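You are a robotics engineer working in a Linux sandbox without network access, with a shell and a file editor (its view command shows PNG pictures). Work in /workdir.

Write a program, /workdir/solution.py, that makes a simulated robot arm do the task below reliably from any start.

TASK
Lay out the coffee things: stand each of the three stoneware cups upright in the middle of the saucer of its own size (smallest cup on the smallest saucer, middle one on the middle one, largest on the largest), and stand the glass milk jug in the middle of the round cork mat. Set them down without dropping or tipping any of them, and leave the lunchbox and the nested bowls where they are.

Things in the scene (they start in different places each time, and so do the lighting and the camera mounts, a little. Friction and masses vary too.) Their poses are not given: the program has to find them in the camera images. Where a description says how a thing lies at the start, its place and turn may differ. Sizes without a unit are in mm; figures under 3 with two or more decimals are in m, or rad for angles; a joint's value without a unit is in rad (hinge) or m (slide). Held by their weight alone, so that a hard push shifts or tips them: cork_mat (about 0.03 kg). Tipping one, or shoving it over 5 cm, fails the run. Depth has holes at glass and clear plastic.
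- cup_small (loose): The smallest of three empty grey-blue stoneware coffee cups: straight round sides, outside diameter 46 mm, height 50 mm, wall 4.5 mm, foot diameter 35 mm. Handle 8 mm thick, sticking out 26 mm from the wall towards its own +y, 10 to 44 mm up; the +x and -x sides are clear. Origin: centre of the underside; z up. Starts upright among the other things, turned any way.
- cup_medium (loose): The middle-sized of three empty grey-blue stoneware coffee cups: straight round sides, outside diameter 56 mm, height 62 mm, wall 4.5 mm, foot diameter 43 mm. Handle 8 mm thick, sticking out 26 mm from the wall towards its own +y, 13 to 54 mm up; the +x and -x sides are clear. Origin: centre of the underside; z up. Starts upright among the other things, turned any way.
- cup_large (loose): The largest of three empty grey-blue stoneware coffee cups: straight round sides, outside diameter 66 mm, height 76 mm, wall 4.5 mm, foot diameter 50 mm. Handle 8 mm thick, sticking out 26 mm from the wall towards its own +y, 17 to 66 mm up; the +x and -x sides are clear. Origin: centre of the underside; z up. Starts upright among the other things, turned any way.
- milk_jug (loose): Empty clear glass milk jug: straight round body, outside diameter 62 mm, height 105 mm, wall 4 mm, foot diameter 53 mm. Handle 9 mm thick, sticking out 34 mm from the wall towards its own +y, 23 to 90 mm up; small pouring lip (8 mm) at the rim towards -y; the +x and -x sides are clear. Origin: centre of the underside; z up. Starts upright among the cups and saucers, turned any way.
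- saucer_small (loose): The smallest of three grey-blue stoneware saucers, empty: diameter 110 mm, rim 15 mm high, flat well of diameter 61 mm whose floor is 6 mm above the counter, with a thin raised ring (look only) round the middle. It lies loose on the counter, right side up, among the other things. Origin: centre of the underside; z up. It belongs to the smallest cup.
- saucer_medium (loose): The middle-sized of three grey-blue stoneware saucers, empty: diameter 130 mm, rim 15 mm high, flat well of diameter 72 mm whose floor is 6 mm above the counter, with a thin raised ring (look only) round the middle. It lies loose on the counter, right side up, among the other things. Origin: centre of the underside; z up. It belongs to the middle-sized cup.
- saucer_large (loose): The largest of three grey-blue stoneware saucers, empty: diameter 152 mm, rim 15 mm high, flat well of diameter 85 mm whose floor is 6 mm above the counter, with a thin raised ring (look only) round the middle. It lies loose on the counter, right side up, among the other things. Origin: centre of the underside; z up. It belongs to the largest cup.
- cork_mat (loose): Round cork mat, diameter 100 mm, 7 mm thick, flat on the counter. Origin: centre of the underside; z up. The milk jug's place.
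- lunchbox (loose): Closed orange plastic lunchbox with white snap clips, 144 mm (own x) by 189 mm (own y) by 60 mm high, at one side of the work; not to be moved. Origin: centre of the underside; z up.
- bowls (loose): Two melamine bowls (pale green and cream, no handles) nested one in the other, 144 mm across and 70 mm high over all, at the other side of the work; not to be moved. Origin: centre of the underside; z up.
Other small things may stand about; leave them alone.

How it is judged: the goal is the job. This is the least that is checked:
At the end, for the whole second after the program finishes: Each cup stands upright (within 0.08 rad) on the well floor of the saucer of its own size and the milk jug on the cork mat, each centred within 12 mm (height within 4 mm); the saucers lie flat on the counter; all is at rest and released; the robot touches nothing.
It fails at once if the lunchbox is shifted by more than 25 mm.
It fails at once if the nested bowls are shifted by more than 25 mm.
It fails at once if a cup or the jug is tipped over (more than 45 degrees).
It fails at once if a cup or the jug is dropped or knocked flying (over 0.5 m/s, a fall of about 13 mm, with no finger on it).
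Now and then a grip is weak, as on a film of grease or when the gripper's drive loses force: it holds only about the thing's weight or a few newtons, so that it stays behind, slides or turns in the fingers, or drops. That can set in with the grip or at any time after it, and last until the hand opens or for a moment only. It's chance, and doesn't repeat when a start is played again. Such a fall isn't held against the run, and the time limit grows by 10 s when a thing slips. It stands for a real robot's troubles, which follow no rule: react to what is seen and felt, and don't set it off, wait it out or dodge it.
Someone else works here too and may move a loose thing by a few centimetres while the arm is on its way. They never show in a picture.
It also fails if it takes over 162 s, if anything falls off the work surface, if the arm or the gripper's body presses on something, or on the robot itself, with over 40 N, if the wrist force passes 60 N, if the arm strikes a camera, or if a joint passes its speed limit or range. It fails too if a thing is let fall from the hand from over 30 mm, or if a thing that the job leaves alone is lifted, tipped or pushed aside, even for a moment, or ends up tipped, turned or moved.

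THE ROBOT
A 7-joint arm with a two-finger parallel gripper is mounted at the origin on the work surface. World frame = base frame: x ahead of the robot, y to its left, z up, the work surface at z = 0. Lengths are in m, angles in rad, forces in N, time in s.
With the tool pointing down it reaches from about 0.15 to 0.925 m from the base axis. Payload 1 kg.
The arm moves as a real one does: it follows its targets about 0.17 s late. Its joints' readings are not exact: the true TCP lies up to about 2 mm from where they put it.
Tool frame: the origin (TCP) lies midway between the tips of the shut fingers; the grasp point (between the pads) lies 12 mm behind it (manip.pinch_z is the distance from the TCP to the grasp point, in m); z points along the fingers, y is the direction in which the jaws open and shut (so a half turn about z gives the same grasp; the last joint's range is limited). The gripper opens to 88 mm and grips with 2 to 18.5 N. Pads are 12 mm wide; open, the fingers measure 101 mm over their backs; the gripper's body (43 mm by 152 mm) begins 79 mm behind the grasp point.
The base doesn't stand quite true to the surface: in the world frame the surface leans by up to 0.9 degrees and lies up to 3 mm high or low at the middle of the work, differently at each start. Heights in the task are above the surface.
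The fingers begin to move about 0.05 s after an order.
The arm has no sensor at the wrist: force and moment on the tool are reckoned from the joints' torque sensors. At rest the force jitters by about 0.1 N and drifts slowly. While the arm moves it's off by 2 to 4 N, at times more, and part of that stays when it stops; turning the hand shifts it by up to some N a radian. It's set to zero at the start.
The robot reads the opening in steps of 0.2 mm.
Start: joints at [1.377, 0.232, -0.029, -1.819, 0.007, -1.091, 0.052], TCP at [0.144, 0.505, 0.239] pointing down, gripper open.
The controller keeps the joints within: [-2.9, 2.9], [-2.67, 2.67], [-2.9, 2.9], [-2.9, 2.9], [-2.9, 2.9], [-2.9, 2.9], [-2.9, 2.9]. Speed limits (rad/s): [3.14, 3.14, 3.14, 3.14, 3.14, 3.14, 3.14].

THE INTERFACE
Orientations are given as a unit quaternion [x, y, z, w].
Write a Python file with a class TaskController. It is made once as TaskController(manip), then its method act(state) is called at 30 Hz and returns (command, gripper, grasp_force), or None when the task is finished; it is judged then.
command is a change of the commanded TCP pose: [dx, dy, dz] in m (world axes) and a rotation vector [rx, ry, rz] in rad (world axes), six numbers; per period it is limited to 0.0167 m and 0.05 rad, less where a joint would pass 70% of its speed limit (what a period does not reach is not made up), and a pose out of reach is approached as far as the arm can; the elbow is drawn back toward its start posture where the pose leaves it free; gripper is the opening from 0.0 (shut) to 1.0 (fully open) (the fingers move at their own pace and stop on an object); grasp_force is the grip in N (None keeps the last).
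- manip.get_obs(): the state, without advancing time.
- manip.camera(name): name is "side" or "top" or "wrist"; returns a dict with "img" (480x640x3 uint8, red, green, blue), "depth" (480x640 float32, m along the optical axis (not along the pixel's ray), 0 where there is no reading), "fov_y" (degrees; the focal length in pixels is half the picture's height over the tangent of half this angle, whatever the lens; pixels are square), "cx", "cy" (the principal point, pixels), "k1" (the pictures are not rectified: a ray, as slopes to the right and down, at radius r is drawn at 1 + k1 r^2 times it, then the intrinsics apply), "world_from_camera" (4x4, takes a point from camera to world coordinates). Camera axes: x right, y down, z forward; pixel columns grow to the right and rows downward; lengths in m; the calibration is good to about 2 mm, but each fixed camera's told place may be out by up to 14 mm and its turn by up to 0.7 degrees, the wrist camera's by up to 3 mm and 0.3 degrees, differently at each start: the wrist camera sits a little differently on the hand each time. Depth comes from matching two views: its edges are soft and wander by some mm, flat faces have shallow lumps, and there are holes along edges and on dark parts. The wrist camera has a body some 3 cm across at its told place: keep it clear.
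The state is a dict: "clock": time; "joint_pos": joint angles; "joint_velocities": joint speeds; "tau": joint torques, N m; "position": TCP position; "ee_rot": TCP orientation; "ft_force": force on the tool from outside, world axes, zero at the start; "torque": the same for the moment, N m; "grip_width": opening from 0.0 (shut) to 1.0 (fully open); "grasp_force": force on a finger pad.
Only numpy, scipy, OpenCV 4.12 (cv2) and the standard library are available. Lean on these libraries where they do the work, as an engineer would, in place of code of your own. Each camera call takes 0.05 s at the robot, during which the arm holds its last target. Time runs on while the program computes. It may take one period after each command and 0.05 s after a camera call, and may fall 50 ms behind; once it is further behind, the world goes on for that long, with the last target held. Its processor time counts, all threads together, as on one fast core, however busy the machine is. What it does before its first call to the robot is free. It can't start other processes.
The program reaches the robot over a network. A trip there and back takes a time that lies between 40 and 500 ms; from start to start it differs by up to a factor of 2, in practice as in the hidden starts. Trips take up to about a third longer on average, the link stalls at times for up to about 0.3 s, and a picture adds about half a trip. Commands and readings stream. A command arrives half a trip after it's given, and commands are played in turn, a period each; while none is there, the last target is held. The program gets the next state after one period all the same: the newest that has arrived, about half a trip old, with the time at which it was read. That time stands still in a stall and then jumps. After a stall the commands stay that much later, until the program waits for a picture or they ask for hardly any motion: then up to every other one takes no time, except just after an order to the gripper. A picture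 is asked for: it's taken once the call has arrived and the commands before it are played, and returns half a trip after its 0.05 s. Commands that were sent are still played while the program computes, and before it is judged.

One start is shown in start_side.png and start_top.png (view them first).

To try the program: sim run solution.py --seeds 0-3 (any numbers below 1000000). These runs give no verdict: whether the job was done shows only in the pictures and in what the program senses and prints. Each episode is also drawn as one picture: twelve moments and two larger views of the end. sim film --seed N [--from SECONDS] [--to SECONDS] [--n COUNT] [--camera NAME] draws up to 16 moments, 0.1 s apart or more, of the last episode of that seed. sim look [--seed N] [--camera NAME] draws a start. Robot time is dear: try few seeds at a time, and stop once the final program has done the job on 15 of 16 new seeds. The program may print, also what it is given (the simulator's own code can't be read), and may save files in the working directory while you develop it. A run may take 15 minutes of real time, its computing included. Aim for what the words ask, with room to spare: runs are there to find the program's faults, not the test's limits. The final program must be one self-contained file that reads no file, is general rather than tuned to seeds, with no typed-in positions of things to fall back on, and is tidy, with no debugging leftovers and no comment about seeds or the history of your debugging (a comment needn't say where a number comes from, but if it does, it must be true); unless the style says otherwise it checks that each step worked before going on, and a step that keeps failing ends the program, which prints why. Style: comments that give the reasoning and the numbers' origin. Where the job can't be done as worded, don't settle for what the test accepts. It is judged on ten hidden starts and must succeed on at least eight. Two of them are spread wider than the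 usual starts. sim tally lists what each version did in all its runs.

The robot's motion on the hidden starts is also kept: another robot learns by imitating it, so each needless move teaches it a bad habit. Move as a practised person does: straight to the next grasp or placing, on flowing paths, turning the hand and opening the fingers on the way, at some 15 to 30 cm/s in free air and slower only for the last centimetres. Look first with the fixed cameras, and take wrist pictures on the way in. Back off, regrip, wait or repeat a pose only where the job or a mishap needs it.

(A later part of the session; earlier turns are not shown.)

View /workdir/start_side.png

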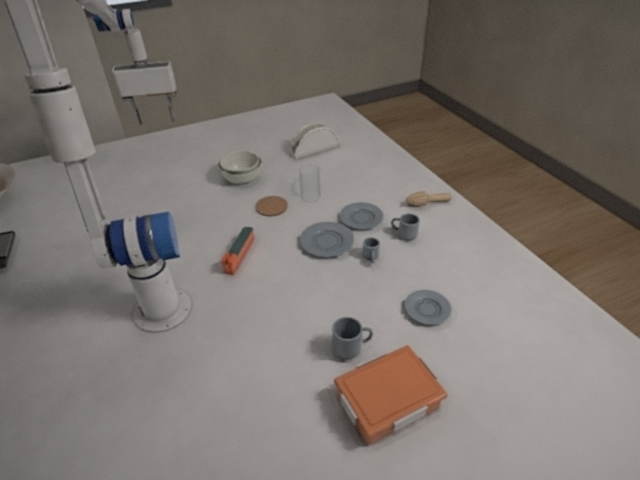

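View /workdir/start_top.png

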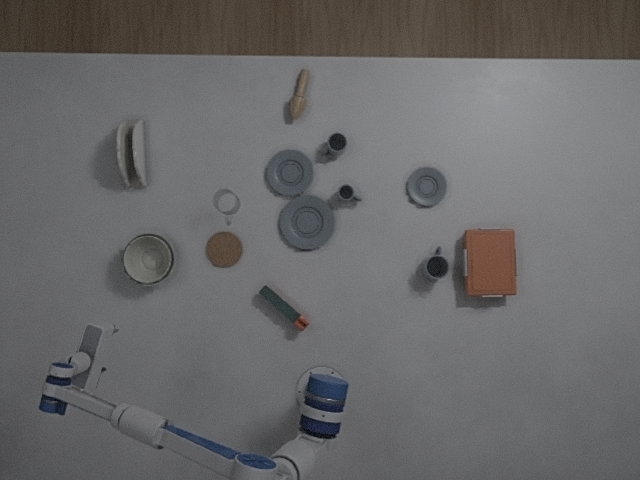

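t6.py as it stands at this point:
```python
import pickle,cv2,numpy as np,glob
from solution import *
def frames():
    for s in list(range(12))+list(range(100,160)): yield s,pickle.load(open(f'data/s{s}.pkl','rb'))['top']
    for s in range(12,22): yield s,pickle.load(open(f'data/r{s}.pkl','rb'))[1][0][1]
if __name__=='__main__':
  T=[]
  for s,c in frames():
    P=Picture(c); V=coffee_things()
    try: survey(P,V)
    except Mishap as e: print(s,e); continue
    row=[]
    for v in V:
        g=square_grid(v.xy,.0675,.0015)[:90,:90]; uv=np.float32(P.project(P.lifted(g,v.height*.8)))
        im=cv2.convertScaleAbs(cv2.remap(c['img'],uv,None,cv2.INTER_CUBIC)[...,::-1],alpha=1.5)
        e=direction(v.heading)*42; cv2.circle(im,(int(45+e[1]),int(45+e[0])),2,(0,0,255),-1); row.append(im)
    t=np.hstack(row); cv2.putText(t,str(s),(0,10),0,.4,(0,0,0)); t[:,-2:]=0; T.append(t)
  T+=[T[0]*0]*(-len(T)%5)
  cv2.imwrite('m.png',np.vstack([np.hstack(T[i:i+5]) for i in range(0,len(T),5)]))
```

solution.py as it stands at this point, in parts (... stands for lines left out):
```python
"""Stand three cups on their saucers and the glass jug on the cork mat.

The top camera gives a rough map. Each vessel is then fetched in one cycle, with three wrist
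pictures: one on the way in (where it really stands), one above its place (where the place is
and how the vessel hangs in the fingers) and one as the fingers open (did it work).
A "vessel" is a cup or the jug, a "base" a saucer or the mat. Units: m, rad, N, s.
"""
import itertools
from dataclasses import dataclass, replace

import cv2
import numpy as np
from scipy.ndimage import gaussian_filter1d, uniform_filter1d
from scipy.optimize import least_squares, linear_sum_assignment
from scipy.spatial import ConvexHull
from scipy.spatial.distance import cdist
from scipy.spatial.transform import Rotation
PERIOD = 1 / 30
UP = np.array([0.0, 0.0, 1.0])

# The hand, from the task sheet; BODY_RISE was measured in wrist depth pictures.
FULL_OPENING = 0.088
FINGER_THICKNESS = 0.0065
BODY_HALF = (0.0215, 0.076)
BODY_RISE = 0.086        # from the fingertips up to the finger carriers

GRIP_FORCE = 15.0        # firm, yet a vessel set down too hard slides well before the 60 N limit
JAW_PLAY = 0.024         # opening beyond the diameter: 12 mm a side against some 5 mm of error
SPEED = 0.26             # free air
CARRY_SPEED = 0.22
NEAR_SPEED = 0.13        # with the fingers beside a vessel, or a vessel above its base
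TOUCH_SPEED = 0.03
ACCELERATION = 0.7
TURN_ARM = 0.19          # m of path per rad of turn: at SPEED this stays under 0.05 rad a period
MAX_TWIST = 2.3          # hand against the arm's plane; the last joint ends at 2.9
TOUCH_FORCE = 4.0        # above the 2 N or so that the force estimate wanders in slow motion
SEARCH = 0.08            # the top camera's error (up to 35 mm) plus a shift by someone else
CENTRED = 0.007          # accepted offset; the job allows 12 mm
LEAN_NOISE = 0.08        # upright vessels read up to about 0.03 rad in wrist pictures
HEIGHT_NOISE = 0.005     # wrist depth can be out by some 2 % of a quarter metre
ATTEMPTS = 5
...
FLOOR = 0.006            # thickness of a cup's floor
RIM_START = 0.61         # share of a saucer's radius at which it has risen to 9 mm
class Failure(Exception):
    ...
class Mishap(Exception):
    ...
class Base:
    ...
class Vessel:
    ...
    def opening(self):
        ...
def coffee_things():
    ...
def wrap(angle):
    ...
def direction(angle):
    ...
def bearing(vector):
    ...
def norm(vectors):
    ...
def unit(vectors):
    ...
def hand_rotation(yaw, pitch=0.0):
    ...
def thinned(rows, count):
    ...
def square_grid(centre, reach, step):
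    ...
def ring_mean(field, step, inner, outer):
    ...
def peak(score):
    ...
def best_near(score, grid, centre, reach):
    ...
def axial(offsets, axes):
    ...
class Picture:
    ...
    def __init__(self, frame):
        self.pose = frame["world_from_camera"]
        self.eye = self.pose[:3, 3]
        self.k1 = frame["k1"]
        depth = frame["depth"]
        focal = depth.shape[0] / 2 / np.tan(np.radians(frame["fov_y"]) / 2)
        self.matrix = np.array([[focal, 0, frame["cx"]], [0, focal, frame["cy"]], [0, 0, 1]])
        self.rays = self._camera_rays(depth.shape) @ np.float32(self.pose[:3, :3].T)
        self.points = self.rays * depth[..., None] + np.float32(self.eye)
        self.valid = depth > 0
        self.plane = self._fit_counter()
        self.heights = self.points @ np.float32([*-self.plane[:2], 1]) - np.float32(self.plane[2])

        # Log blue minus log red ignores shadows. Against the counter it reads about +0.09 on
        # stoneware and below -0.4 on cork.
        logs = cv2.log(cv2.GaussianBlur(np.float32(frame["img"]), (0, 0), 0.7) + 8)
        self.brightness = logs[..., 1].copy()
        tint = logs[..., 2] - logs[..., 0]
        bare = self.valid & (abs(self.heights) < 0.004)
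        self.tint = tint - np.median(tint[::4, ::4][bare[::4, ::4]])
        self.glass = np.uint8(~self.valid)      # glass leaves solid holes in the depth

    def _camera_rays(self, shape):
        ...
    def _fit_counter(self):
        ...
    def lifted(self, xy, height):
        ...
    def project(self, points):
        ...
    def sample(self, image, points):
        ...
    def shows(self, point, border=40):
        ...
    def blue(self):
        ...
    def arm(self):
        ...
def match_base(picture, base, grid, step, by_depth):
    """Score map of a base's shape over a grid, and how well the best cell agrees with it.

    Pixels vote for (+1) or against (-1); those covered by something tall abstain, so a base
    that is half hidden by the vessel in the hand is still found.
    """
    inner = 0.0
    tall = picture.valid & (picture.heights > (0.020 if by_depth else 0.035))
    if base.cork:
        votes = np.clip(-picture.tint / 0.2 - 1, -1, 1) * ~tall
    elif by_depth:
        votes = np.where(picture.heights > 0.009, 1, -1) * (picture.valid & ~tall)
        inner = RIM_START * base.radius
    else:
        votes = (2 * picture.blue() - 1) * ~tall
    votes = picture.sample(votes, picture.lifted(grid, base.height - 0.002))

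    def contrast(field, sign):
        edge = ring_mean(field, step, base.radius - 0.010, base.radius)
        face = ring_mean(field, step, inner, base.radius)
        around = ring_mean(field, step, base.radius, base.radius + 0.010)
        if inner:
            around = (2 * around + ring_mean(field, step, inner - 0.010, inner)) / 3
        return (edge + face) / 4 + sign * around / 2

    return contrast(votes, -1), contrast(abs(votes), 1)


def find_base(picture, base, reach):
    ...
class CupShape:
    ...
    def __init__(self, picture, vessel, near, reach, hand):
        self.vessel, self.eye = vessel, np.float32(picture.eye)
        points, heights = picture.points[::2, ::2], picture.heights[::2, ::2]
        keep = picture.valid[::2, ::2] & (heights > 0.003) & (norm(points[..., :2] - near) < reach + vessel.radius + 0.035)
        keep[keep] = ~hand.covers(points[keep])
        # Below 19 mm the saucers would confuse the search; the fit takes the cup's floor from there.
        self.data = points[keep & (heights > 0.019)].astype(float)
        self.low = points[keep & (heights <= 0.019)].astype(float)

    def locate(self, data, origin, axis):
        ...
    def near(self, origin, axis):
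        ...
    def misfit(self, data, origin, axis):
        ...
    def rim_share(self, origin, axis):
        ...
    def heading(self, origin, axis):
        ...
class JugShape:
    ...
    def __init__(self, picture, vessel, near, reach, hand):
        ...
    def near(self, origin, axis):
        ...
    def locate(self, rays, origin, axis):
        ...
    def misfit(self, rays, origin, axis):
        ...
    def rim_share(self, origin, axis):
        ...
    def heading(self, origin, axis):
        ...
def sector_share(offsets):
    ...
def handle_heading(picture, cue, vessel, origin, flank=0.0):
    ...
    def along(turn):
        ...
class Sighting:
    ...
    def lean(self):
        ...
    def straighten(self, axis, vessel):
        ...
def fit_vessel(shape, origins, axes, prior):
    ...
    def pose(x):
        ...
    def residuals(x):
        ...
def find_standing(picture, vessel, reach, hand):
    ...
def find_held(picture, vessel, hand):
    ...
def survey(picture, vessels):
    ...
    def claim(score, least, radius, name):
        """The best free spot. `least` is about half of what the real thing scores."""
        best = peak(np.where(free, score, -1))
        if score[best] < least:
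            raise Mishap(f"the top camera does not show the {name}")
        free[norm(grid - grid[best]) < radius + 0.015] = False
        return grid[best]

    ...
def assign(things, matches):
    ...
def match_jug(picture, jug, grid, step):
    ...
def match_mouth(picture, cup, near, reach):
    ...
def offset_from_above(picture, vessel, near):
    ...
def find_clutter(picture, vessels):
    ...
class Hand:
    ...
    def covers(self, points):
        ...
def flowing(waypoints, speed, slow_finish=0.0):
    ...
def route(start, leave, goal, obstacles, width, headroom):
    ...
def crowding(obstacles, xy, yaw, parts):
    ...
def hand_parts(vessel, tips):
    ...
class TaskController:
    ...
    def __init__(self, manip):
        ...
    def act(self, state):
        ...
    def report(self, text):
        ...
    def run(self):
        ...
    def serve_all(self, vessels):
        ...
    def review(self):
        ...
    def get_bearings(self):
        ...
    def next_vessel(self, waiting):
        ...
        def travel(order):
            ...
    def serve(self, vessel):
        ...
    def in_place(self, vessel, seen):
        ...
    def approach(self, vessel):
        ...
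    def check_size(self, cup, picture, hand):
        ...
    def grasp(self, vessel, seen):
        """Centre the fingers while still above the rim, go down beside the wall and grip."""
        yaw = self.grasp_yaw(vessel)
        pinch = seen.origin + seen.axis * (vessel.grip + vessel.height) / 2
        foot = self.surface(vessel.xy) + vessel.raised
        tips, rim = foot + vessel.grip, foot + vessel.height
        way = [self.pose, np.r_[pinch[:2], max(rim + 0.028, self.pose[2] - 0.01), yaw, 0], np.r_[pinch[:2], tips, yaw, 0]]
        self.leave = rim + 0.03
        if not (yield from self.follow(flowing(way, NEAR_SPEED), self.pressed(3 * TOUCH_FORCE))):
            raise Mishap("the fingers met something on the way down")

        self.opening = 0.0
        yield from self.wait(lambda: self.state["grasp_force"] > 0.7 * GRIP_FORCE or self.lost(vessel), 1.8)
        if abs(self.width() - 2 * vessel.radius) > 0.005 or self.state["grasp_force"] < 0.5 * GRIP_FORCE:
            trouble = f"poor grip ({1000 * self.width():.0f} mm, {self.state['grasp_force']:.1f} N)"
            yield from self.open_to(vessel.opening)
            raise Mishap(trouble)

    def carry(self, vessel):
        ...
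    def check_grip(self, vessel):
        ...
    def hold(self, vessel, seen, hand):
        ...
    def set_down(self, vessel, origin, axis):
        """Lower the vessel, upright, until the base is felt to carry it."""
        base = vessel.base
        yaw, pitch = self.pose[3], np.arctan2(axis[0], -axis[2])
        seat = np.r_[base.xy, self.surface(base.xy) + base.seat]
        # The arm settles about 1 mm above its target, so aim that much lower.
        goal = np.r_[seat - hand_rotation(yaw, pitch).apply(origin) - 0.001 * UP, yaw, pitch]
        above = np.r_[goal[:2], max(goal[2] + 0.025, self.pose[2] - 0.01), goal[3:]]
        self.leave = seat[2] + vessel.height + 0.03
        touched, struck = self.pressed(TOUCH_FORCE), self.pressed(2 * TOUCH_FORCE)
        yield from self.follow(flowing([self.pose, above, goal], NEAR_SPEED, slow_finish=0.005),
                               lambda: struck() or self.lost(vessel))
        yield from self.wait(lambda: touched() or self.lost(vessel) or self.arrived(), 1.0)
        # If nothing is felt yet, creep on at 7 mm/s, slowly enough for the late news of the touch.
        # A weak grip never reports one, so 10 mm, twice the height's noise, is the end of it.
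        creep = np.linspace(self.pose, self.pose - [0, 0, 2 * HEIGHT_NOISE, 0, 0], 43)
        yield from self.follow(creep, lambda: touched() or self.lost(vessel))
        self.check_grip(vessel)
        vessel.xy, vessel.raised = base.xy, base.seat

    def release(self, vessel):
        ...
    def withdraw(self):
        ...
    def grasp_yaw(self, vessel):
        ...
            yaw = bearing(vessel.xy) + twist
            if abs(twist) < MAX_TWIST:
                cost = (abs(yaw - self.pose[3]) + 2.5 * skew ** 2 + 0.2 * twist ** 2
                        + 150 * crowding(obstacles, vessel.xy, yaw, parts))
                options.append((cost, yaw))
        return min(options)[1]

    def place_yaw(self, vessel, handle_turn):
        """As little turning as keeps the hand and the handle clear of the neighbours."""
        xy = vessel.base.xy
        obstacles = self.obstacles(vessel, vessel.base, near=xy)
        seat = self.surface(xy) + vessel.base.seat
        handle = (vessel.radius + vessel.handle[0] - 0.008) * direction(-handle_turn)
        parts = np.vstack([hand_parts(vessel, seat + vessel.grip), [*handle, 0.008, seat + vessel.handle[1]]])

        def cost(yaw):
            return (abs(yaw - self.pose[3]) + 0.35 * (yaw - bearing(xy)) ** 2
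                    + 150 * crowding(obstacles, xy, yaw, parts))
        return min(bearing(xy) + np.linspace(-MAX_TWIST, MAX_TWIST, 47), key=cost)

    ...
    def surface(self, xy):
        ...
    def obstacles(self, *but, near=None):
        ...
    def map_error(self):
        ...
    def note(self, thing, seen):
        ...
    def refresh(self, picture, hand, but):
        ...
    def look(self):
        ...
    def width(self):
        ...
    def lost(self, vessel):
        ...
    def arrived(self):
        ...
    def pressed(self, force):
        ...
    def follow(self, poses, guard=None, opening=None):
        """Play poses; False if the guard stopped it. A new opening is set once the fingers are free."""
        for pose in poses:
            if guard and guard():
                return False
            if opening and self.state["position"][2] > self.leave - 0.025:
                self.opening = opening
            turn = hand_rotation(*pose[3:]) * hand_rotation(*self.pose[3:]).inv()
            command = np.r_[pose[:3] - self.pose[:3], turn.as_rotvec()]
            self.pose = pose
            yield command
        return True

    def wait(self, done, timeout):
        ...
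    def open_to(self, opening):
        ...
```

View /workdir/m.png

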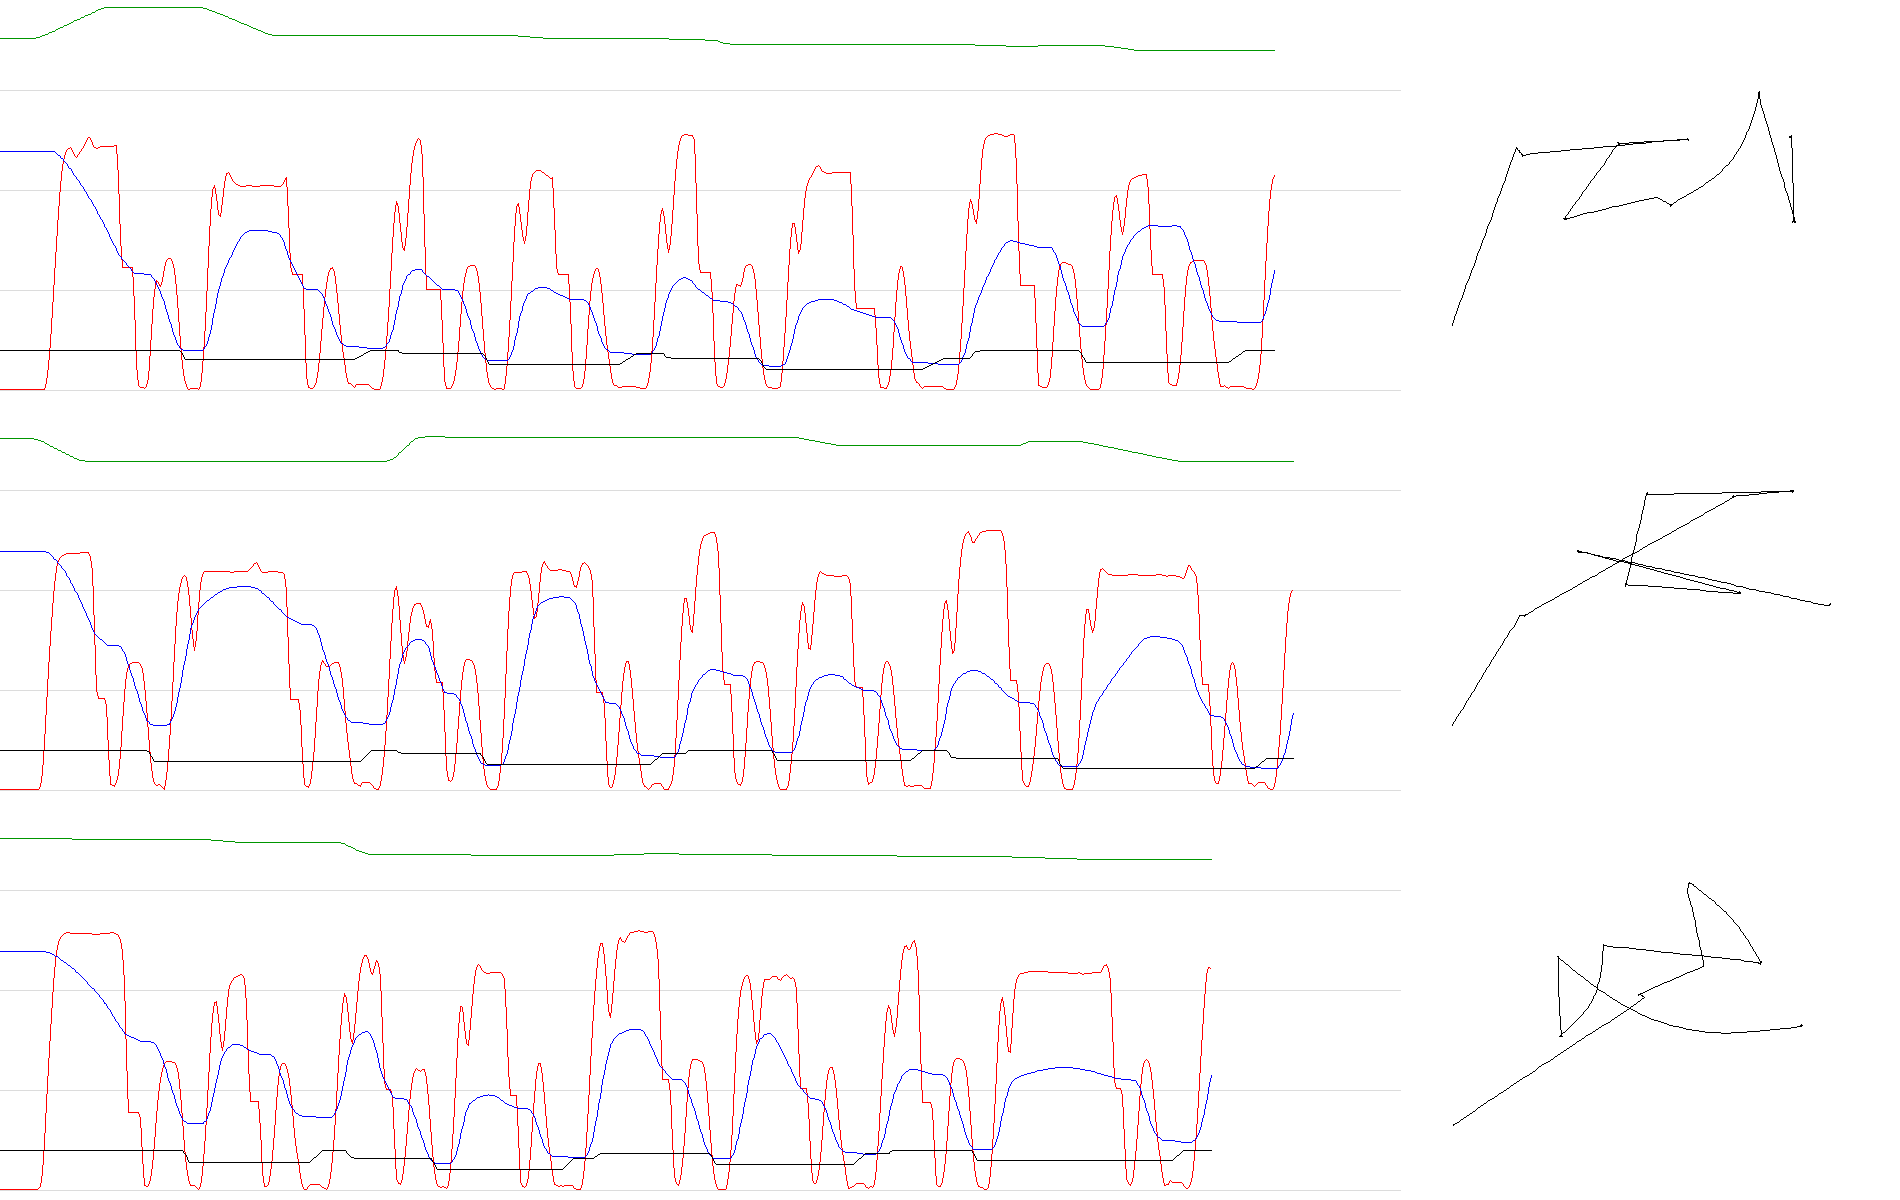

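```bash
cd /workdir; python3 - <<'E'
s=open('solution.py').read()
def rep(a,b):
    global s
    assert s.count(a)==1,a
    s=s.replace(a,b)
rep('''        pinch = seen.origin + seen.axis * (vessel.grip + vessel.height) / 2
''','''        vessel.grip = self.grip_height(vessel, yaw)
        pinch = seen.origin + seen.axis * (vessel.grip + vessel.height) / 2
''')
rep('''        way = [self.pose, np.r_[pinch[:2], max(rim + 0.028, self.pose[2] - 0.01), yaw, 0], np.r_[pinch[:2], tips, yaw, 0]]
''','''        way = [self.pose, *(np.r_[pinch[:2], z, yaw, 0] for z in (max(rim + 0.028, self.pose[2] - 0.01), tips))]
''')
rep('''    def place_yaw(''','''    def grip_height(self, vessel, yaw):
        """The deep grip, unless a shallower one lifts the hand's body over a tall neighbour."""
        obstacles = self.obstacles(vessel, near=vessel.xy)
        foot = self.surface(vessel.xy) + vessel.raised
        grips = np.minimum(vessel.grip + np.array([0, 0.006, 0.012]), vessel.height - 0.018)
        return min(grips, key=lambda grip: grip + crowding(obstacles, vessel.xy, yaw, hand_parts(vessel, foot + grip)))

    def place_yaw(''')
rep('''        keep = picture.valid[::2, ::2] & (heights > 0.003) & (norm(points[..., :2] - near) < reach + vessel.radius + 0.035)
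''','''        close = norm(points[..., :2] - near) < reach + vessel.radius + vessel.handle[0] + 0.01
        keep = picture.valid[::2, ::2] & (heights > 0.003) & close
''')
rep('''if opening and self.state["position"][2] > self.leave - 0.025:''','''if opening and min(pose[2], self.state["position"][2]) > self.leave - 0.025:''')
rep("Score map of a base's shape over a grid, and how well the best cell agrees with it.","Over a grid of centres: the score of a base's shape, and the most it could be there.")
rep("# firm, yet a vessel set down too hard slides well before the 60 N limit","# with a friction near 1, a vessel set down too hard slides at half the 60 N limit")
rep("`least` is about half of what the real thing scores.","`least` lies well under what the real thing scores.")
rep("A weak grip never reports one,","A weak grip may never report one,")
rep("stoneware and below -0.4 on cork.","stoneware and about -0.45 on cork.")
rep('''(did it work).
''','''(did it work).
A last top picture shows whether what was placed earlier is still in place.
''')
open('solution.py','w').write(s)
E
python3 -c "
from t6 import *
o=[]
for s,c in list(frames())[:40]:
    P=Picture(c);V=coffee_things();survey(P,V); o.append([P.sample(P.tint,P.lifted(square_grid(V[i].base.xy,.02,.004),.007)).mean() for i in (2,3)])
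print(np.percentile(o,[0,50,100],axis=0))"; sed -n 351,765p solution.py
```

```text
[[ 0.07929786 -0.41720319]
 [ 0.09900648 -0.37873729]
 [ 0.10612393 -0.30493945]]
    def near(self, origin, axis):
        return self.data[abs(self.misfit(self.data, origin, axis)) < 0.010]

    def locate(self, rays, origin, axis):
        """Each ray as a point on the jug's underside plane and its drift per unit of height."""
        eye = self.picture.eye - origin
        slope = rays / (rays * axis).sum(-1, keepdims=True)
        return eye - slope * (eye * axis).sum(-1, keepdims=True), slope - axis

    def misfit(self, rays, origin, axis):
        """By how much a ray misses grazing the outside, or the window through the mouth."""
        v = self.vessel
        foot, drift = self.locate(rays, origin, axis)
        nearest = -(foot * drift).sum(-1) / ((drift ** 2).sum(-1) + 1e-12)
        outside = norm(foot + np.clip(nearest, FLOOR, v.height)[..., None] * drift) - v.radius
        window = np.maximum(norm(foot + FLOOR * drift), norm(foot + v.height * drift)) - v.radius + v.wall
        return np.where(abs(outside) < abs(window), outside, window)

    def rim_share(self, origin, axis):
        v = self.vessel
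        foot, drift = self.locate(self.data, origin, axis)
        at_rim = foot + v.height * drift
        fits = (abs(self.misfit(self.data, origin, axis)) < 0.001) & (abs(norm(at_rim) - v.radius + v.wall / 2) < 0.004)
        return sector_share(at_rim[fits])

    def heading(self, origin, axis):
        """Glass counts for a heading, its absence against, the body's own silhouette neither way."""
        v = self.vessel
        circle = np.c_[v.radius * direction(np.linspace(0, 2 * np.pi, 32)), np.zeros(32)]
        body = self.picture.project(origin + np.vstack([circle, circle + v.height * axis]))
        cue = 2 * np.float32(self.picture.glass) - 1
        cv2.fillConvexPoly(cue, cv2.convexHull(np.int32(body)), 0)
        return handle_heading(self.picture, cue, v, origin)


def sector_share(offsets):
    """The share of 24 sectors round a centre that have points in them."""
    counts = np.histogram(bearing(offsets.T), 24, (-np.pi, np.pi))[0]
    return np.mean(counts > 1)


def handle_heading(picture, cue, vessel, origin, flank=0.0):
    """The heading that lays the handle's loop on the highest values of a cue image."""
    reach, low, high = vessel.handle
    angles = np.radians(np.arange(0, 360, 3))
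    arc = np.linspace(-1.1, 1.2, 16)
    r = vessel.radius + (reach - 0.004) * np.cos(arc)
    z = (low + high) / 2 + ((high - low) / 2 - 0.004) * np.sin(arc)

    def along(turn):
        xy = direction(angles[:, None] + turn) * r[:, None]
        return picture.sample(cue, origin + np.dstack([xy, np.broadcast_to(z, xy.shape[:2])])).mean(1)

    score = along(0 * r)
    if flank:   # a thin bar stands out from both of its sides; a shadow or a neighbour does not
        score = score - np.maximum(along(flank / r), along(-flank / r))
    return angles[np.argmax(gaussian_filter1d(score, 1.5, mode="wrap"))]


@dataclass
class Sighting:
    origin: np.ndarray
    axis: np.ndarray
    heading: float

    @property
    def lean(self):
        return np.arccos(min(self.axis[2], 1.0))

    def straighten(self, axis, vessel):
        """Turn it about its upper part, which the picture pins down best."""
        self.origin = self.origin + 0.7 * vessel.height * (self.axis - axis)
        self.axis = axis


def fit_vessel(shape, origins, axes, prior):
    """Refine the best of the trial poses; None if the result does not show the vessel's rim.

    `prior` gives extra residuals that steady what the picture leaves loose.
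    """
    if len(shape.data) < 60:
        return None
    misfit = shape.misfit(np.float32(thinned(shape.data, 250)), np.float32(origins[:, None]), np.float32(axes[:, None]))
    best = np.argmax(np.maximum(1 - (misfit / 0.004) ** 2, 0).sum(1))
    data = thinned(shape.near(origins[best], axes[best]), 1200)

    def pose(x):
        return x[:3], unit(axes[best] + np.array([x[3], x[4], 0]) / shape.vessel.height)

    def residuals(x):
        return np.r_[shape.misfit(data, *pose(x)), prior(*pose(x))]

    x = np.r_[origins[best], 0, 0]
    for scale in (0.002, 0.0008):
        x = least_squares(residuals, x, loss="cauchy", f_scale=scale, max_nfev=12, xtol=1e-4).x
    origin, axis = pose(x)
    if shape.rim_share(origin, axis) < 0.45:
        return None
    return Sighting(origin, axis, shape.heading(origin, axis))


def find_standing(picture, vessel, reach, hand):
    """A vessel that stands within reach of where it is believed to be, or None."""
    shape = (JugShape if vessel.glass else CupShape)(picture, vessel, vessel.xy, reach, hand)
    origins = picture.lifted(square_grid(vessel.xy, reach, 0.005).reshape(-1, 2), vessel.raised)
    seen = fit_vessel(shape, origins, np.tile(UP, (len(origins), 1)), lambda origin, axis: [])
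    if seen and seen.lean < LEAN_NOISE:
        seen.straighten(UP, vessel)
    return seen


def find_held(picture, vessel, hand):
    """The vessel in the fingers, where it may have slid down or swung about the jaws' axis."""
    shape = (JugShape if vessel.glass else CupShape)(picture, vessel, hand.position[:2], 0.04, hand)
    x, y, z = hand.rotation.as_matrix().T
    depth = vessel.height - vessel.grip
    slide, swing, side = (a.reshape(-1, 1) for a in np.meshgrid(
        np.arange(-0.008, depth + 0.005, 0.004), np.arange(-0.8, 0.81, 0.1), [-0.005, 0, 0.005]))
    axes = -z * np.cos(swing) + x * np.sin(swing)
    pivot = (depth - slide) / 2     # the middle of the stretch where pads and wall overlap
    origins = hand.position - z * pivot + x * side - axes * (vessel.height - pivot)
    # The flat pads keep the vessel's axis square to the jaws.
    return fit_vessel(shape, origins, axes, lambda origin, axis: np.full(50, 0.05 * axis @ y))


def survey(picture, vessels):
    """Put every vessel and base on the map from the top picture."""
    step = 0.003        # about one pixel on the counter
    grid = square_grid(np.array([0.5, 0.0]), 0.66, step)[90:-90]     # the arm's reach ahead
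    free = picture.sample(picture.arm(), picture.lifted(grid, 0.04)) == 0

    def claim(score, least, radius, name):
        """The best free spot. `least` lies well under what the real thing scores."""
        best = peak(np.where(free, score, -1))
        if score[best] < least:
            raise Mishap(f"the top camera does not show the {name}")
        free[norm(grid - grid[best]) < radius + 0.015] = False
        return grid[best]

    jug = next(v for v in vessels if v.glass)
    cups = [v for v in vessels if not v.glass]
    saucers = [cup.base for cup in cups]

    scores = [match_base(picture, saucer, grid, step, by_depth=False)[0] for saucer in saucers]
    spots = [claim(np.max(scores, axis=0), 0.3, saucers[-1].radius, "three saucers") for _ in saucers]
    assign(saucers, [[best_near(score, grid, spot, 0.02) for spot in spots] for score in scores])

    mat = jug.base
    mat.xy = claim(match_base(picture, mat, grid, step, by_depth=False)[0], 0.3, mat.radius, mat.name)
    jug.xy = claim(match_jug(picture, jug, grid, step), 0.45, jug.radius, jug.name)
    jug.heading = handle_heading(picture, picture.glass, jug, picture.lifted(jug.xy, 0))

    # From above a cup is a dark spot, not reddish, that is lighter on every side 40 mm away;
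    # a long dark thing fails along its length. The size of the mouth tells which cup it is.
    level = picture.lifted(grid, cups[1].height)
    light = picture.sample(picture.brightness, level)
    patches = ring_mean(light, step, 0, 0.007)
    shifts = np.int32(np.round(0.04 / step * direction(np.arange(12) * np.pi / 6)))
    around = np.min([np.roll(patches, shift, (0, 1)) for shift in shifts], axis=0)
    cool = np.clip(1 + ring_mean(picture.sample(picture.tint, level), step, 0, 0.025) / 0.03, 0, 1)
    score = (around - ring_mean(light, step, 0, 0.018)) * cool
    spots = [claim(score, 0.1, cups[-1].radius, "three cups") for _ in cups]
    assign(cups, [[match_mouth(picture, cup, spot, 0.025) for spot in spots] for cup in cups])
    cue = picture.blue() / 4 - picture.brightness
    for cup in cups:
        cup.heading = handle_heading(picture, cue, cup, picture.lifted(cup.xy, 0), flank=0.011)


def assign(things, matches):
    """Share out spots among look-alikes, given a (score, centre) for each thing at each spot."""
    scores = np.log([[max(score, 1e-3) for score, _ in row] for row in matches])
    for i, j in zip(*linear_sum_assignment(scores, maximize=True)):
        things[i].xy = matches[i][j][1]


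def match_jug(picture, jug, grid, step):
    """From above the jug is a ring of depth holes with none around it."""
    holes = picture.sample(picture.glass, picture.lifted(grid, jug.raised + jug.height / 2))
    return ring_mean(holes, step, jug.radius - 0.006, jug.radius) - ring_mean(holes, step, 0.045, 0.06)


def match_mouth(picture, cup, near, reach):
    """Contrast between a cup's lit rim and its dark inside, and the centre where it is best."""
    step = 0.0015
    grid = square_grid(near, cup.radius + reach, step)
    light = np.exp(picture.sample(picture.brightness, picture.lifted(grid, cup.raised + cup.height)))
    mouth = cup.radius - cup.wall
    score = ring_mean(light, step, mouth, cup.radius) - ring_mean(light, step, mouth - cup.wall, mouth)
    return best_near(score, grid, near, reach)


def offset_from_above(picture, vessel, near):
    """How far the top picture shows a vessel from its base's centre; None if the arm hides it."""
    step, reach = 0.002, 0.05
    grid = square_grid(near, vessel.base.radius + reach + 0.01, step)
    hidden = picture.sample(picture.arm(), picture.lifted(grid, vessel.height / 2)) > 0
    if hidden[norm(grid - near) < vessel.base.radius].any():
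        return None
    _, centre = best_near(match_base(picture, vessel.base, grid, step, by_depth=False)[0], grid, near, reach)
    if vessel.glass:
        _, found = best_near(match_jug(picture, vessel, grid, step), grid, near, reach)
    else:
        _, found = match_mouth(picture, vessel, near, reach)
    return norm(found - centre)


def find_clutter(picture, vessels):
    """Everything else that stands up from the counter, as rows of x, y, radius, top."""
    heights = cv2.medianBlur(picture.heights * picture.valid, 3)
    keep = ((heights > 0.025) & picture.valid & (picture.arm() == 0))[::3, ::3]
    xy = picture.points[::3, ::3][keep][:, :2]
    # Soft depth edges shave up to about 15 mm off narrow tops.
    rows = np.c_[xy, np.full(len(xy), 0.008), heights[::3, ::3][keep] + 0.015]
    for v in vessels:
        rows = rows[norm(rows[:, :2] - v.xy) > v.radius + v.handle[0] + 0.008]
        rows = rows[norm(rows[:, :2] - v.base.xy) > v.base.radius]
    return rows


@dataclass
class Hand:
    """The hand's pose at the moment of a picture."""
    position: np.ndarray
    rotation: Rotation
    opening: float

    def covers(self, points):
        """Which points belong to the fingers or the body, soft depth edges included."""
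        x, y, z = ((points - self.position) @ self.rotation.as_matrix()).T
        finger = (abs(x) < 0.014) & (abs(abs(y) - self.opening / 2 - 0.004) < 0.010) & (z < 0.008)
        return finger | (z < -0.060)


# ---------------------------------------------------------------------------- paths

def flowing(waypoints, speed, slow_finish=0.0):
    """Poses (x, y, z, yaw, pitch), one a period, along a polyline with rounded corners."""
    scale = np.array([1, 1, 1, TURN_ARM, TURN_ARM])
    corners = np.asarray(waypoints) * scale
    along = np.r_[0, np.cumsum(norm(np.diff(corners, axis=0)) + 1e-9)]
    s = np.linspace(0, along[-1], max(int(along[-1] / 0.001), 8))
    path = np.stack([np.interp(s, along, column) for column in corners.T], 1)
    # Two 35 mm averages cut a right angle by 6 mm each way; mirroring keeps the ends in place.
    width = min(35, len(path) // 2) | 1
    path = np.pad(path, ((width, width), (0, 0)), "reflect", reflect_type="odd")
    path = uniform_filter1d(uniform_filter1d(path, width, axis=0), width, axis=0)[width:-width]

    steps = norm(np.diff(path, axis=0)) + 1e-9
    s = np.r_[0, np.cumsum(steps)]
    bend = norm(np.gradient(np.gradient(path, s, axis=0), s, axis=0)[:, :3])
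    limit = np.minimum(speed ** 2, 1.5 * ACCELERATION / (bend + 1e-6))
    limit[s[-1] - s < slow_finish] = TOUCH_SPEED ** 2
    limit[[0, -1]] = 0
    # Squared speed changes by at most 2 a per unit of path, forwards and backwards.
    ramp = 2 * ACCELERATION * s
    limit = np.minimum.accumulate(limit - ramp) + ramp
    limit = np.minimum.accumulate((limit + ramp)[::-1])[::-1] - ramp
    v = np.sqrt(np.maximum(limit, 1e-10))
    t = np.r_[0, np.cumsum(2 * steps / (v[1:] + v[:-1]))]
    ticks = np.linspace(0, t[-1], int(np.ceil(t[-1] / PERIOD)) + 1)[1:]
    return np.stack([np.interp(ticks, t, column) for column in path.T], 1) / scale


def route(start, leave, goal, obstacles, width, headroom):
    """Waypoints from one pose to another: straight up to the height `leave`, then the shortest
    arch that keeps the fingertips `headroom` above all that lies within `width` of the way.
    The way bows a little where going round a tall thing is shorter than climbing over it."""
    u = np.linspace(0, 1, 41)
    chord = goal[:2] - start[:2]
    across = direction(bearing(chord) + np.pi / 2)
    options = []
    for bow in (0, 0.07, -0.07, 0.14, -0.14, 0.22, -0.22):
        xy = start[:2] + u[:, None] * chord + bow * norm(chord) * np.sin(np.pi * u)[:, None] * across
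        if bow and norm(xy).min() < 0.27:   # the elbow folds up tight near the base
            continue
        close = cdist(xy, obstacles[:, :2]) < obstacles[:, 2] + width
        z = np.where(close, obstacles[:, 3], obstacles[:, 3].min()).max(1) + headroom
        z[0], z[-1] = max(z[0], leave, start[2]), max(z[-1], goal[2])
        # The arch is the upper hull of the needed heights, over two feet far below.
        hull = np.sort(ConvexHull(np.c_[np.r_[u, 0, 1], np.r_[z, -1, -1]]).vertices)[:-2]
        z = np.interp(u, u[hull], z[hull]) + min(0.012, 0.05 * norm(chord)) * np.sin(np.pi * u)
        turn = np.clip(u / 0.9, 0, 1)[:, None]
        way = np.vstack([start, np.c_[xy, z, start[3:] + turn * (goal[3:] - start[3:])]])
        options.append((norm(np.diff(way[:, :3], axis=0)).sum() + 1.5 * z.max(), way))
    return min(options, key=lambda option: option[0])[1]


def crowding(obstacles, xy, yaw, parts):
    """How far parts of the hand or its load (rows of tool x, y, radius, lowest height) come
    within 20 mm of obstacles that reach up to them."""
    centres = xy + parts[:, :1] * direction(yaw) + parts[:, 1:2] * direction(yaw - np.pi / 2)
    gaps = cdist(centres, obstacles[:, :2]) - parts[:, 2:3] - obstacles[:, 2]
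    reaches = obstacles[:, 3] > parts[:, 3:] - 0.004
    return max(0.0, 0.020 - np.where(reaches, gaps, 1).min())


def hand_parts(vessel, tips):
    """The open fingers and the body as upright cylinders, for `crowding`."""
    finger = vessel.radius + (JAW_PLAY + FINGER_THICKNESS) / 2
    body = np.linspace(-1, 1, 5) * (BODY_HALF[1] - BODY_HALF[0] / 2)
    return np.array([(0, y, 0.007, tips) for y in (-finger, finger)]
                    + [(0, y, BODY_HALF[0], tips + BODY_RISE) for y in body])


# ---------------------------------------------------------------------------- the job

class TaskController:
    """The job is one generator that yields a motion command each period."""

    def __init__(self, manip):
        self.manip = manip
        self.vessels = coffee_things()
        self.things = self.vessels + [v.base for v in self.vessels]
        self.state = None
        self.pose = None             # commanded x, y, z, yaw, pitch
        self.opening = FULL_OPENING
        self.mount = None            # the wrist camera in the tool frame
        self.plane = None            # the counter, from the latest wrist picture
        self.clutter = None
        self.map_errors = []         # wrist sighting minus top sighting, one a thing
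        self.leave = 0.0             # height to rise to before moving sideways
        self.job = self.run()

    def act(self, state):
        self.state = state
        try:
            return next(self.job), self.opening / FULL_OPENING, GRIP_FORCE
        except StopIteration:
            return None
        except Failure as failure:
            print(f"Stopped: {failure}.")
            return None

    def report(self, text):
        print(f"{self.state['clock']:6.1f} s  {text}")

    # ------------------------------------------------------------ the plan

    def run(self):
        self.get_bearings()
        yield from self.serve_all(self.vessels)
        # Someone may have shifted a thing since it was placed.
        doubtful = self.review()
        if doubtful:
            yield from self.serve_all(doubtful)
        self.report("all four things are in place")

    def serve_all(self, vessels):
        waiting = list(vessels)
        while waiting:
            vessel = self.next_vessel(waiting)
            yield from self.serve(vessel)
            waiting.remove(vessel)
        yield from self.withdraw()

    def review(self):
        """The vessels that the top camera shows off their bases' centres."""
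        picture = Picture(self.manip.camera("top"))
        doubtful = []
        for vessel in self.vessels:
            offset = offset_from_above(picture, vessel, vessel.base.xy - self.map_error())
            if offset is not None and offset > 0.011:    # a centred one reads up to about 6 mm
                self.report(f"{vessel.name} looks {1000 * offset:.0f} mm off centre from above")
                doubtful.append(vessel)
        return doubtful

    def get_bearings(self):
        self.pose = np.r_[self.state["position"], 0.0, 0.0]
        rotation = Rotation.from_quat(self.state["ee_rot"])
        self.pose[3] = bearing(rotation.apply([1, 0, 0]))
        for _ in range(ATTEMPTS):
            try:
                picture = Picture(self.manip.camera("top"))
                survey(picture, self.vessels)
                break
            except Mishap as mishap:
                trouble = mishap
        else:
            raise Failure(trouble)
        self.clutter = find_clutter(picture, self.vessels)
        for thing in self.things:
            thing.mapped = thing.xy
        # With the arm still at rest, a wrist picture ties the camera's pose to the hand's.
        picture = Picture(self.manip.camera("wrist"))
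        tool = np.eye(4)
        tool[:3, :3], tool[:3, 3] = rotation.as_matrix(), self.state["position"]
        self.mount = np.linalg.inv(tool) @ picture.pose
        self.plane = picture.plane

    def next_vessel(self, waiting):
        """The first of the order with the least empty travel."""
        def travel(order):
            stops = [self.pose[:2]] + [v.base.xy for v in order]
            return sum(norm(v.xy - stop) for v, stop in zip(order, stops))
        return min(itertools.permutations(waiting), key=travel)[0]

    def serve(self, vessel):
        for _ in range(ATTEMPTS):
            try:
                seen = yield from self.approach(vessel)
                if self.in_place(vessel, seen):
                    return
                yield from self.grasp(vessel, seen)
                origin, axis = yield from self.carry(vessel)
                yield from self.set_down(vessel, origin, axis)
                yield from self.release(vessel)
                return
            except Mishap as mishap:
                self.report(f"{vessel.name}: {mishap}")
        raise Failure(f"the {vessel.name} is not on the {vessel.base.name} after {ATTEMPTS} attempts")

    def in_place(self, vessel, seen):
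        return norm(seen.origin[:2] - vessel.base.xy) < CENTRED and seen.lean < LEAN_NOISE

    # ------------------------------------------------------------ the steps
```

```bash
cd /workdir; python3 - <<'E'
s=open('solution.py').read()
def rep(a,b):
    global s
    assert s.count(a)==1,a
    s=s.replace(a,b)
rep("np.clip(-picture.tint / 0.2 - 1, -1, 1)","np.clip((-picture.tint - 0.15) / 0.06, -1, 1)")
rep("about +0.09 on\n        # stoneware and about -0.45 on cork.","about +0.1 on\n        # stoneware and -0.3 to -0.4 on cork.")
rep("0.3, saucers[-1].radius,","0.3, saucers[0].radius,")
rep("axes[best]), 1200)\n","axes[best]), 1200)\n    if len(data) < 60:\n        return None\n")
open('solution.py','w').write(s)
E
cat > t10.py <<'E'
from t6 import *
import dbg_solution as D
m=[]
for s,c in frames():
    P=Picture(c); V=coffee_things(); survey(P,V); W=D.coffee_things(); D.survey(D.Picture(c),W)
    e=max(max(norm(v.xy-w.xy),norm(v.base.xy-w.base.xy)) for v,w in zip(V,W))
    g=square_grid(np.array([.5,0]),.66,.003)[90:-90]; sc=match_base(P,V[3].base,g,.003,False)[0]
    m.append((e,sc.max(),sc[norm(g-V[3].base.xy)>.07].max()))
m=np.array(m); print(m.min(0),m.max(0))
E
python3 t10.py; sim run solution.py --seeds 1000-1007 | sed 's/(forces.*limit)//' | grep -v printed
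```

```text
[0.         0.82246798 0.20994455] [0.003      0.87989032 0.34655076]
seed 1000: ran (32.82 s, 0.38 s of it while the program computed)
  peaks : {'wrist_N': 12.02, 'joint_speed': 0.32}; upsets: ['cup_small was moved 30 mm at 2.5 s']
       9.2 s  jug stands 2.4 mm off centre, leaning 0.00 rad
      17.0 s  small cup stands 1.9 mm off centre, leaning 0.00 rad
      23.9 s  large cup stands 1.6 mm off centre, leaning 0.00 rad
      30.2 s  medium cup stands 0.4 mm off centre, leaning 0.00 rad
      30.9 s  all four things are in place
seed 1001: ran (33.22 s, 0.55 s of it while the program computed)
  peaks : {'wrist_N': 13.19, 'joint_speed': 0.33}; upsets: ['cup_small was moved 31 mm at 2.8 s']
       8.8 s  small cup stands 1.0 mm off centre, leaning 0.00 rad
      16.1 s  large cup stands 1.4 mm off centre, leaning 0.00 rad
      22.9 s  jug stands 0.7 mm off centre, leaning 0.00 rad
      30.8 s  medium cup stands 0.8 mm off centre, leaning 0.00 rad
      31.6 s  all four things are in place
seed 1002: ran (33.84 s, 0.23 s of it while the program computed)
  peaks : {'wrist_N': 10.17, 'joint_speed': 0.32}
       9.0 s  large cup stands 2.2 mm off centre, leaning 0.00 rad
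      15.9 s  medium cup stands 2.2 mm off centre, leaning 0.00 rad
      24.7 s  jug stands 0.7 mm off centre, leaning 0.00 rad
      31.4 s  small cup stands 1.6 mm off centre, leaning 0.00 rad
      32.1 s  all four things are in place
seed 1003: ran (35.23 s, 0.38 s of it while the program computed)
  peaks : {'wrist_N': 14.06, 'joint_speed': 0.41}; upsets: ['cup_small was moved 34 mm at 6.4 s']
       8.6 s  medium cup stands 1.1 mm off centre, leaning 0.00 rad
      17.2 s  jug stands 0.5 mm off centre, leaning 0.00 rad
      23.9 s  large cup stands 1.3 mm off centre, leaning 0.00 rad
      32.8 s  small cup stands 1.2 mm off centre, leaning 0.00 rad
      33.5 s  all four things are in place
seed 1004: ran (35.41 s, 0.49 s of it while the program computed)
  peaks : {'wrist_N': 16.35, 'joint_speed': 0.19}; upsets: ['cup_small was moved 32 mm at 2.4 s']
       8.4 s  small cup stands 2.0 mm off centre, leaning 0.00 rad
      15.9 s  jug stands 1.2 mm off centre, leaning 0.00 rad
      24.5 s  medium cup stands 1.0 mm off centre, leaning 0.00 rad
      33.0 s  large cup stands 0.7 mm off centre, leaning 0.00 rad
      33.8 s  all four things are in place
seed 1005: ran (32.38 s, 0.48 s of it while the program computed)
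  peaks : {'wrist_N': 14.18, 'joint_speed': 0.29}
      10.0 s  large cup stands 1.5 mm off centre, leaning 0.00 rad
      17.0 s  jug stands 1.7 mm off centre, leaning 0.00 rad
      23.9 s  medium cup stands 0.5 mm off centre, leaning 0.00 rad
      30.0 s  small cup stands 0.1 mm off centre, leaning 0.00 rad
      30.8 s  all four things are in place
seed 1006: ran (34.11 s, 0.48 s of it while the program computed)
  peaks : {'wrist_N': 9.3, 'joint_speed': 0.35}; upsets: ['cup_small was moved 27 mm at 6.9 s']
      10.7 s  jug stands 1.2 mm off centre, leaning 0.00 rad
      18.4 s  medium cup stands 2.1 mm off centre, leaning 0.00 rad
      25.0 s  small cup stands 1.4 mm off centre, leaning 0.00 rad
      31.6 s  large cup stands 0.1 mm off centre, leaning 0.00 rad
      32.4 s  all four things are in place
seed 1007: ran (35.12 s, 0.43 s of it while the program computed)
  peaks : {'wrist_N': 18.0, 'joint_speed': 0.23}; upsets: ['cup_small was moved 19 mm at 2.5 s']
       8.8 s  large cup stands 1.7 mm off centre, leaning 0.00 rad
      16.2 s  medium cup stands 0.6 mm off centre, leaning 0.00 rad
      25.4 s  jug stands 2.8 mm off centre, leaning 0.00 rad
      32.8 s  small cup stands 0.5 mm off centre, leaning 0.00 rad
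      33.5 s  all four things are in place
seed 1000 drawn, picture: /workdir/pics/film_107_1000.png
seed 1001 drawn, picture: /workdir/pics/film_107_1001.png
seed 1002 drawn, picture: /workdir/pics/film_107_1002.png
seed 1003 drawn, picture: /workdir/pics/film_107_1003.png
seed 1004 drawn, picture: /workdir/pics/film_107_1004.png
seed 1005 drawn, picture: /workdir/pics/film_107_1005.png
seed 1006 drawn, picture: /workdir/pics/film_107_1006.png
seed 1007 drawn, picture: /workdir/pics/film_107_1007.png
8 run
```

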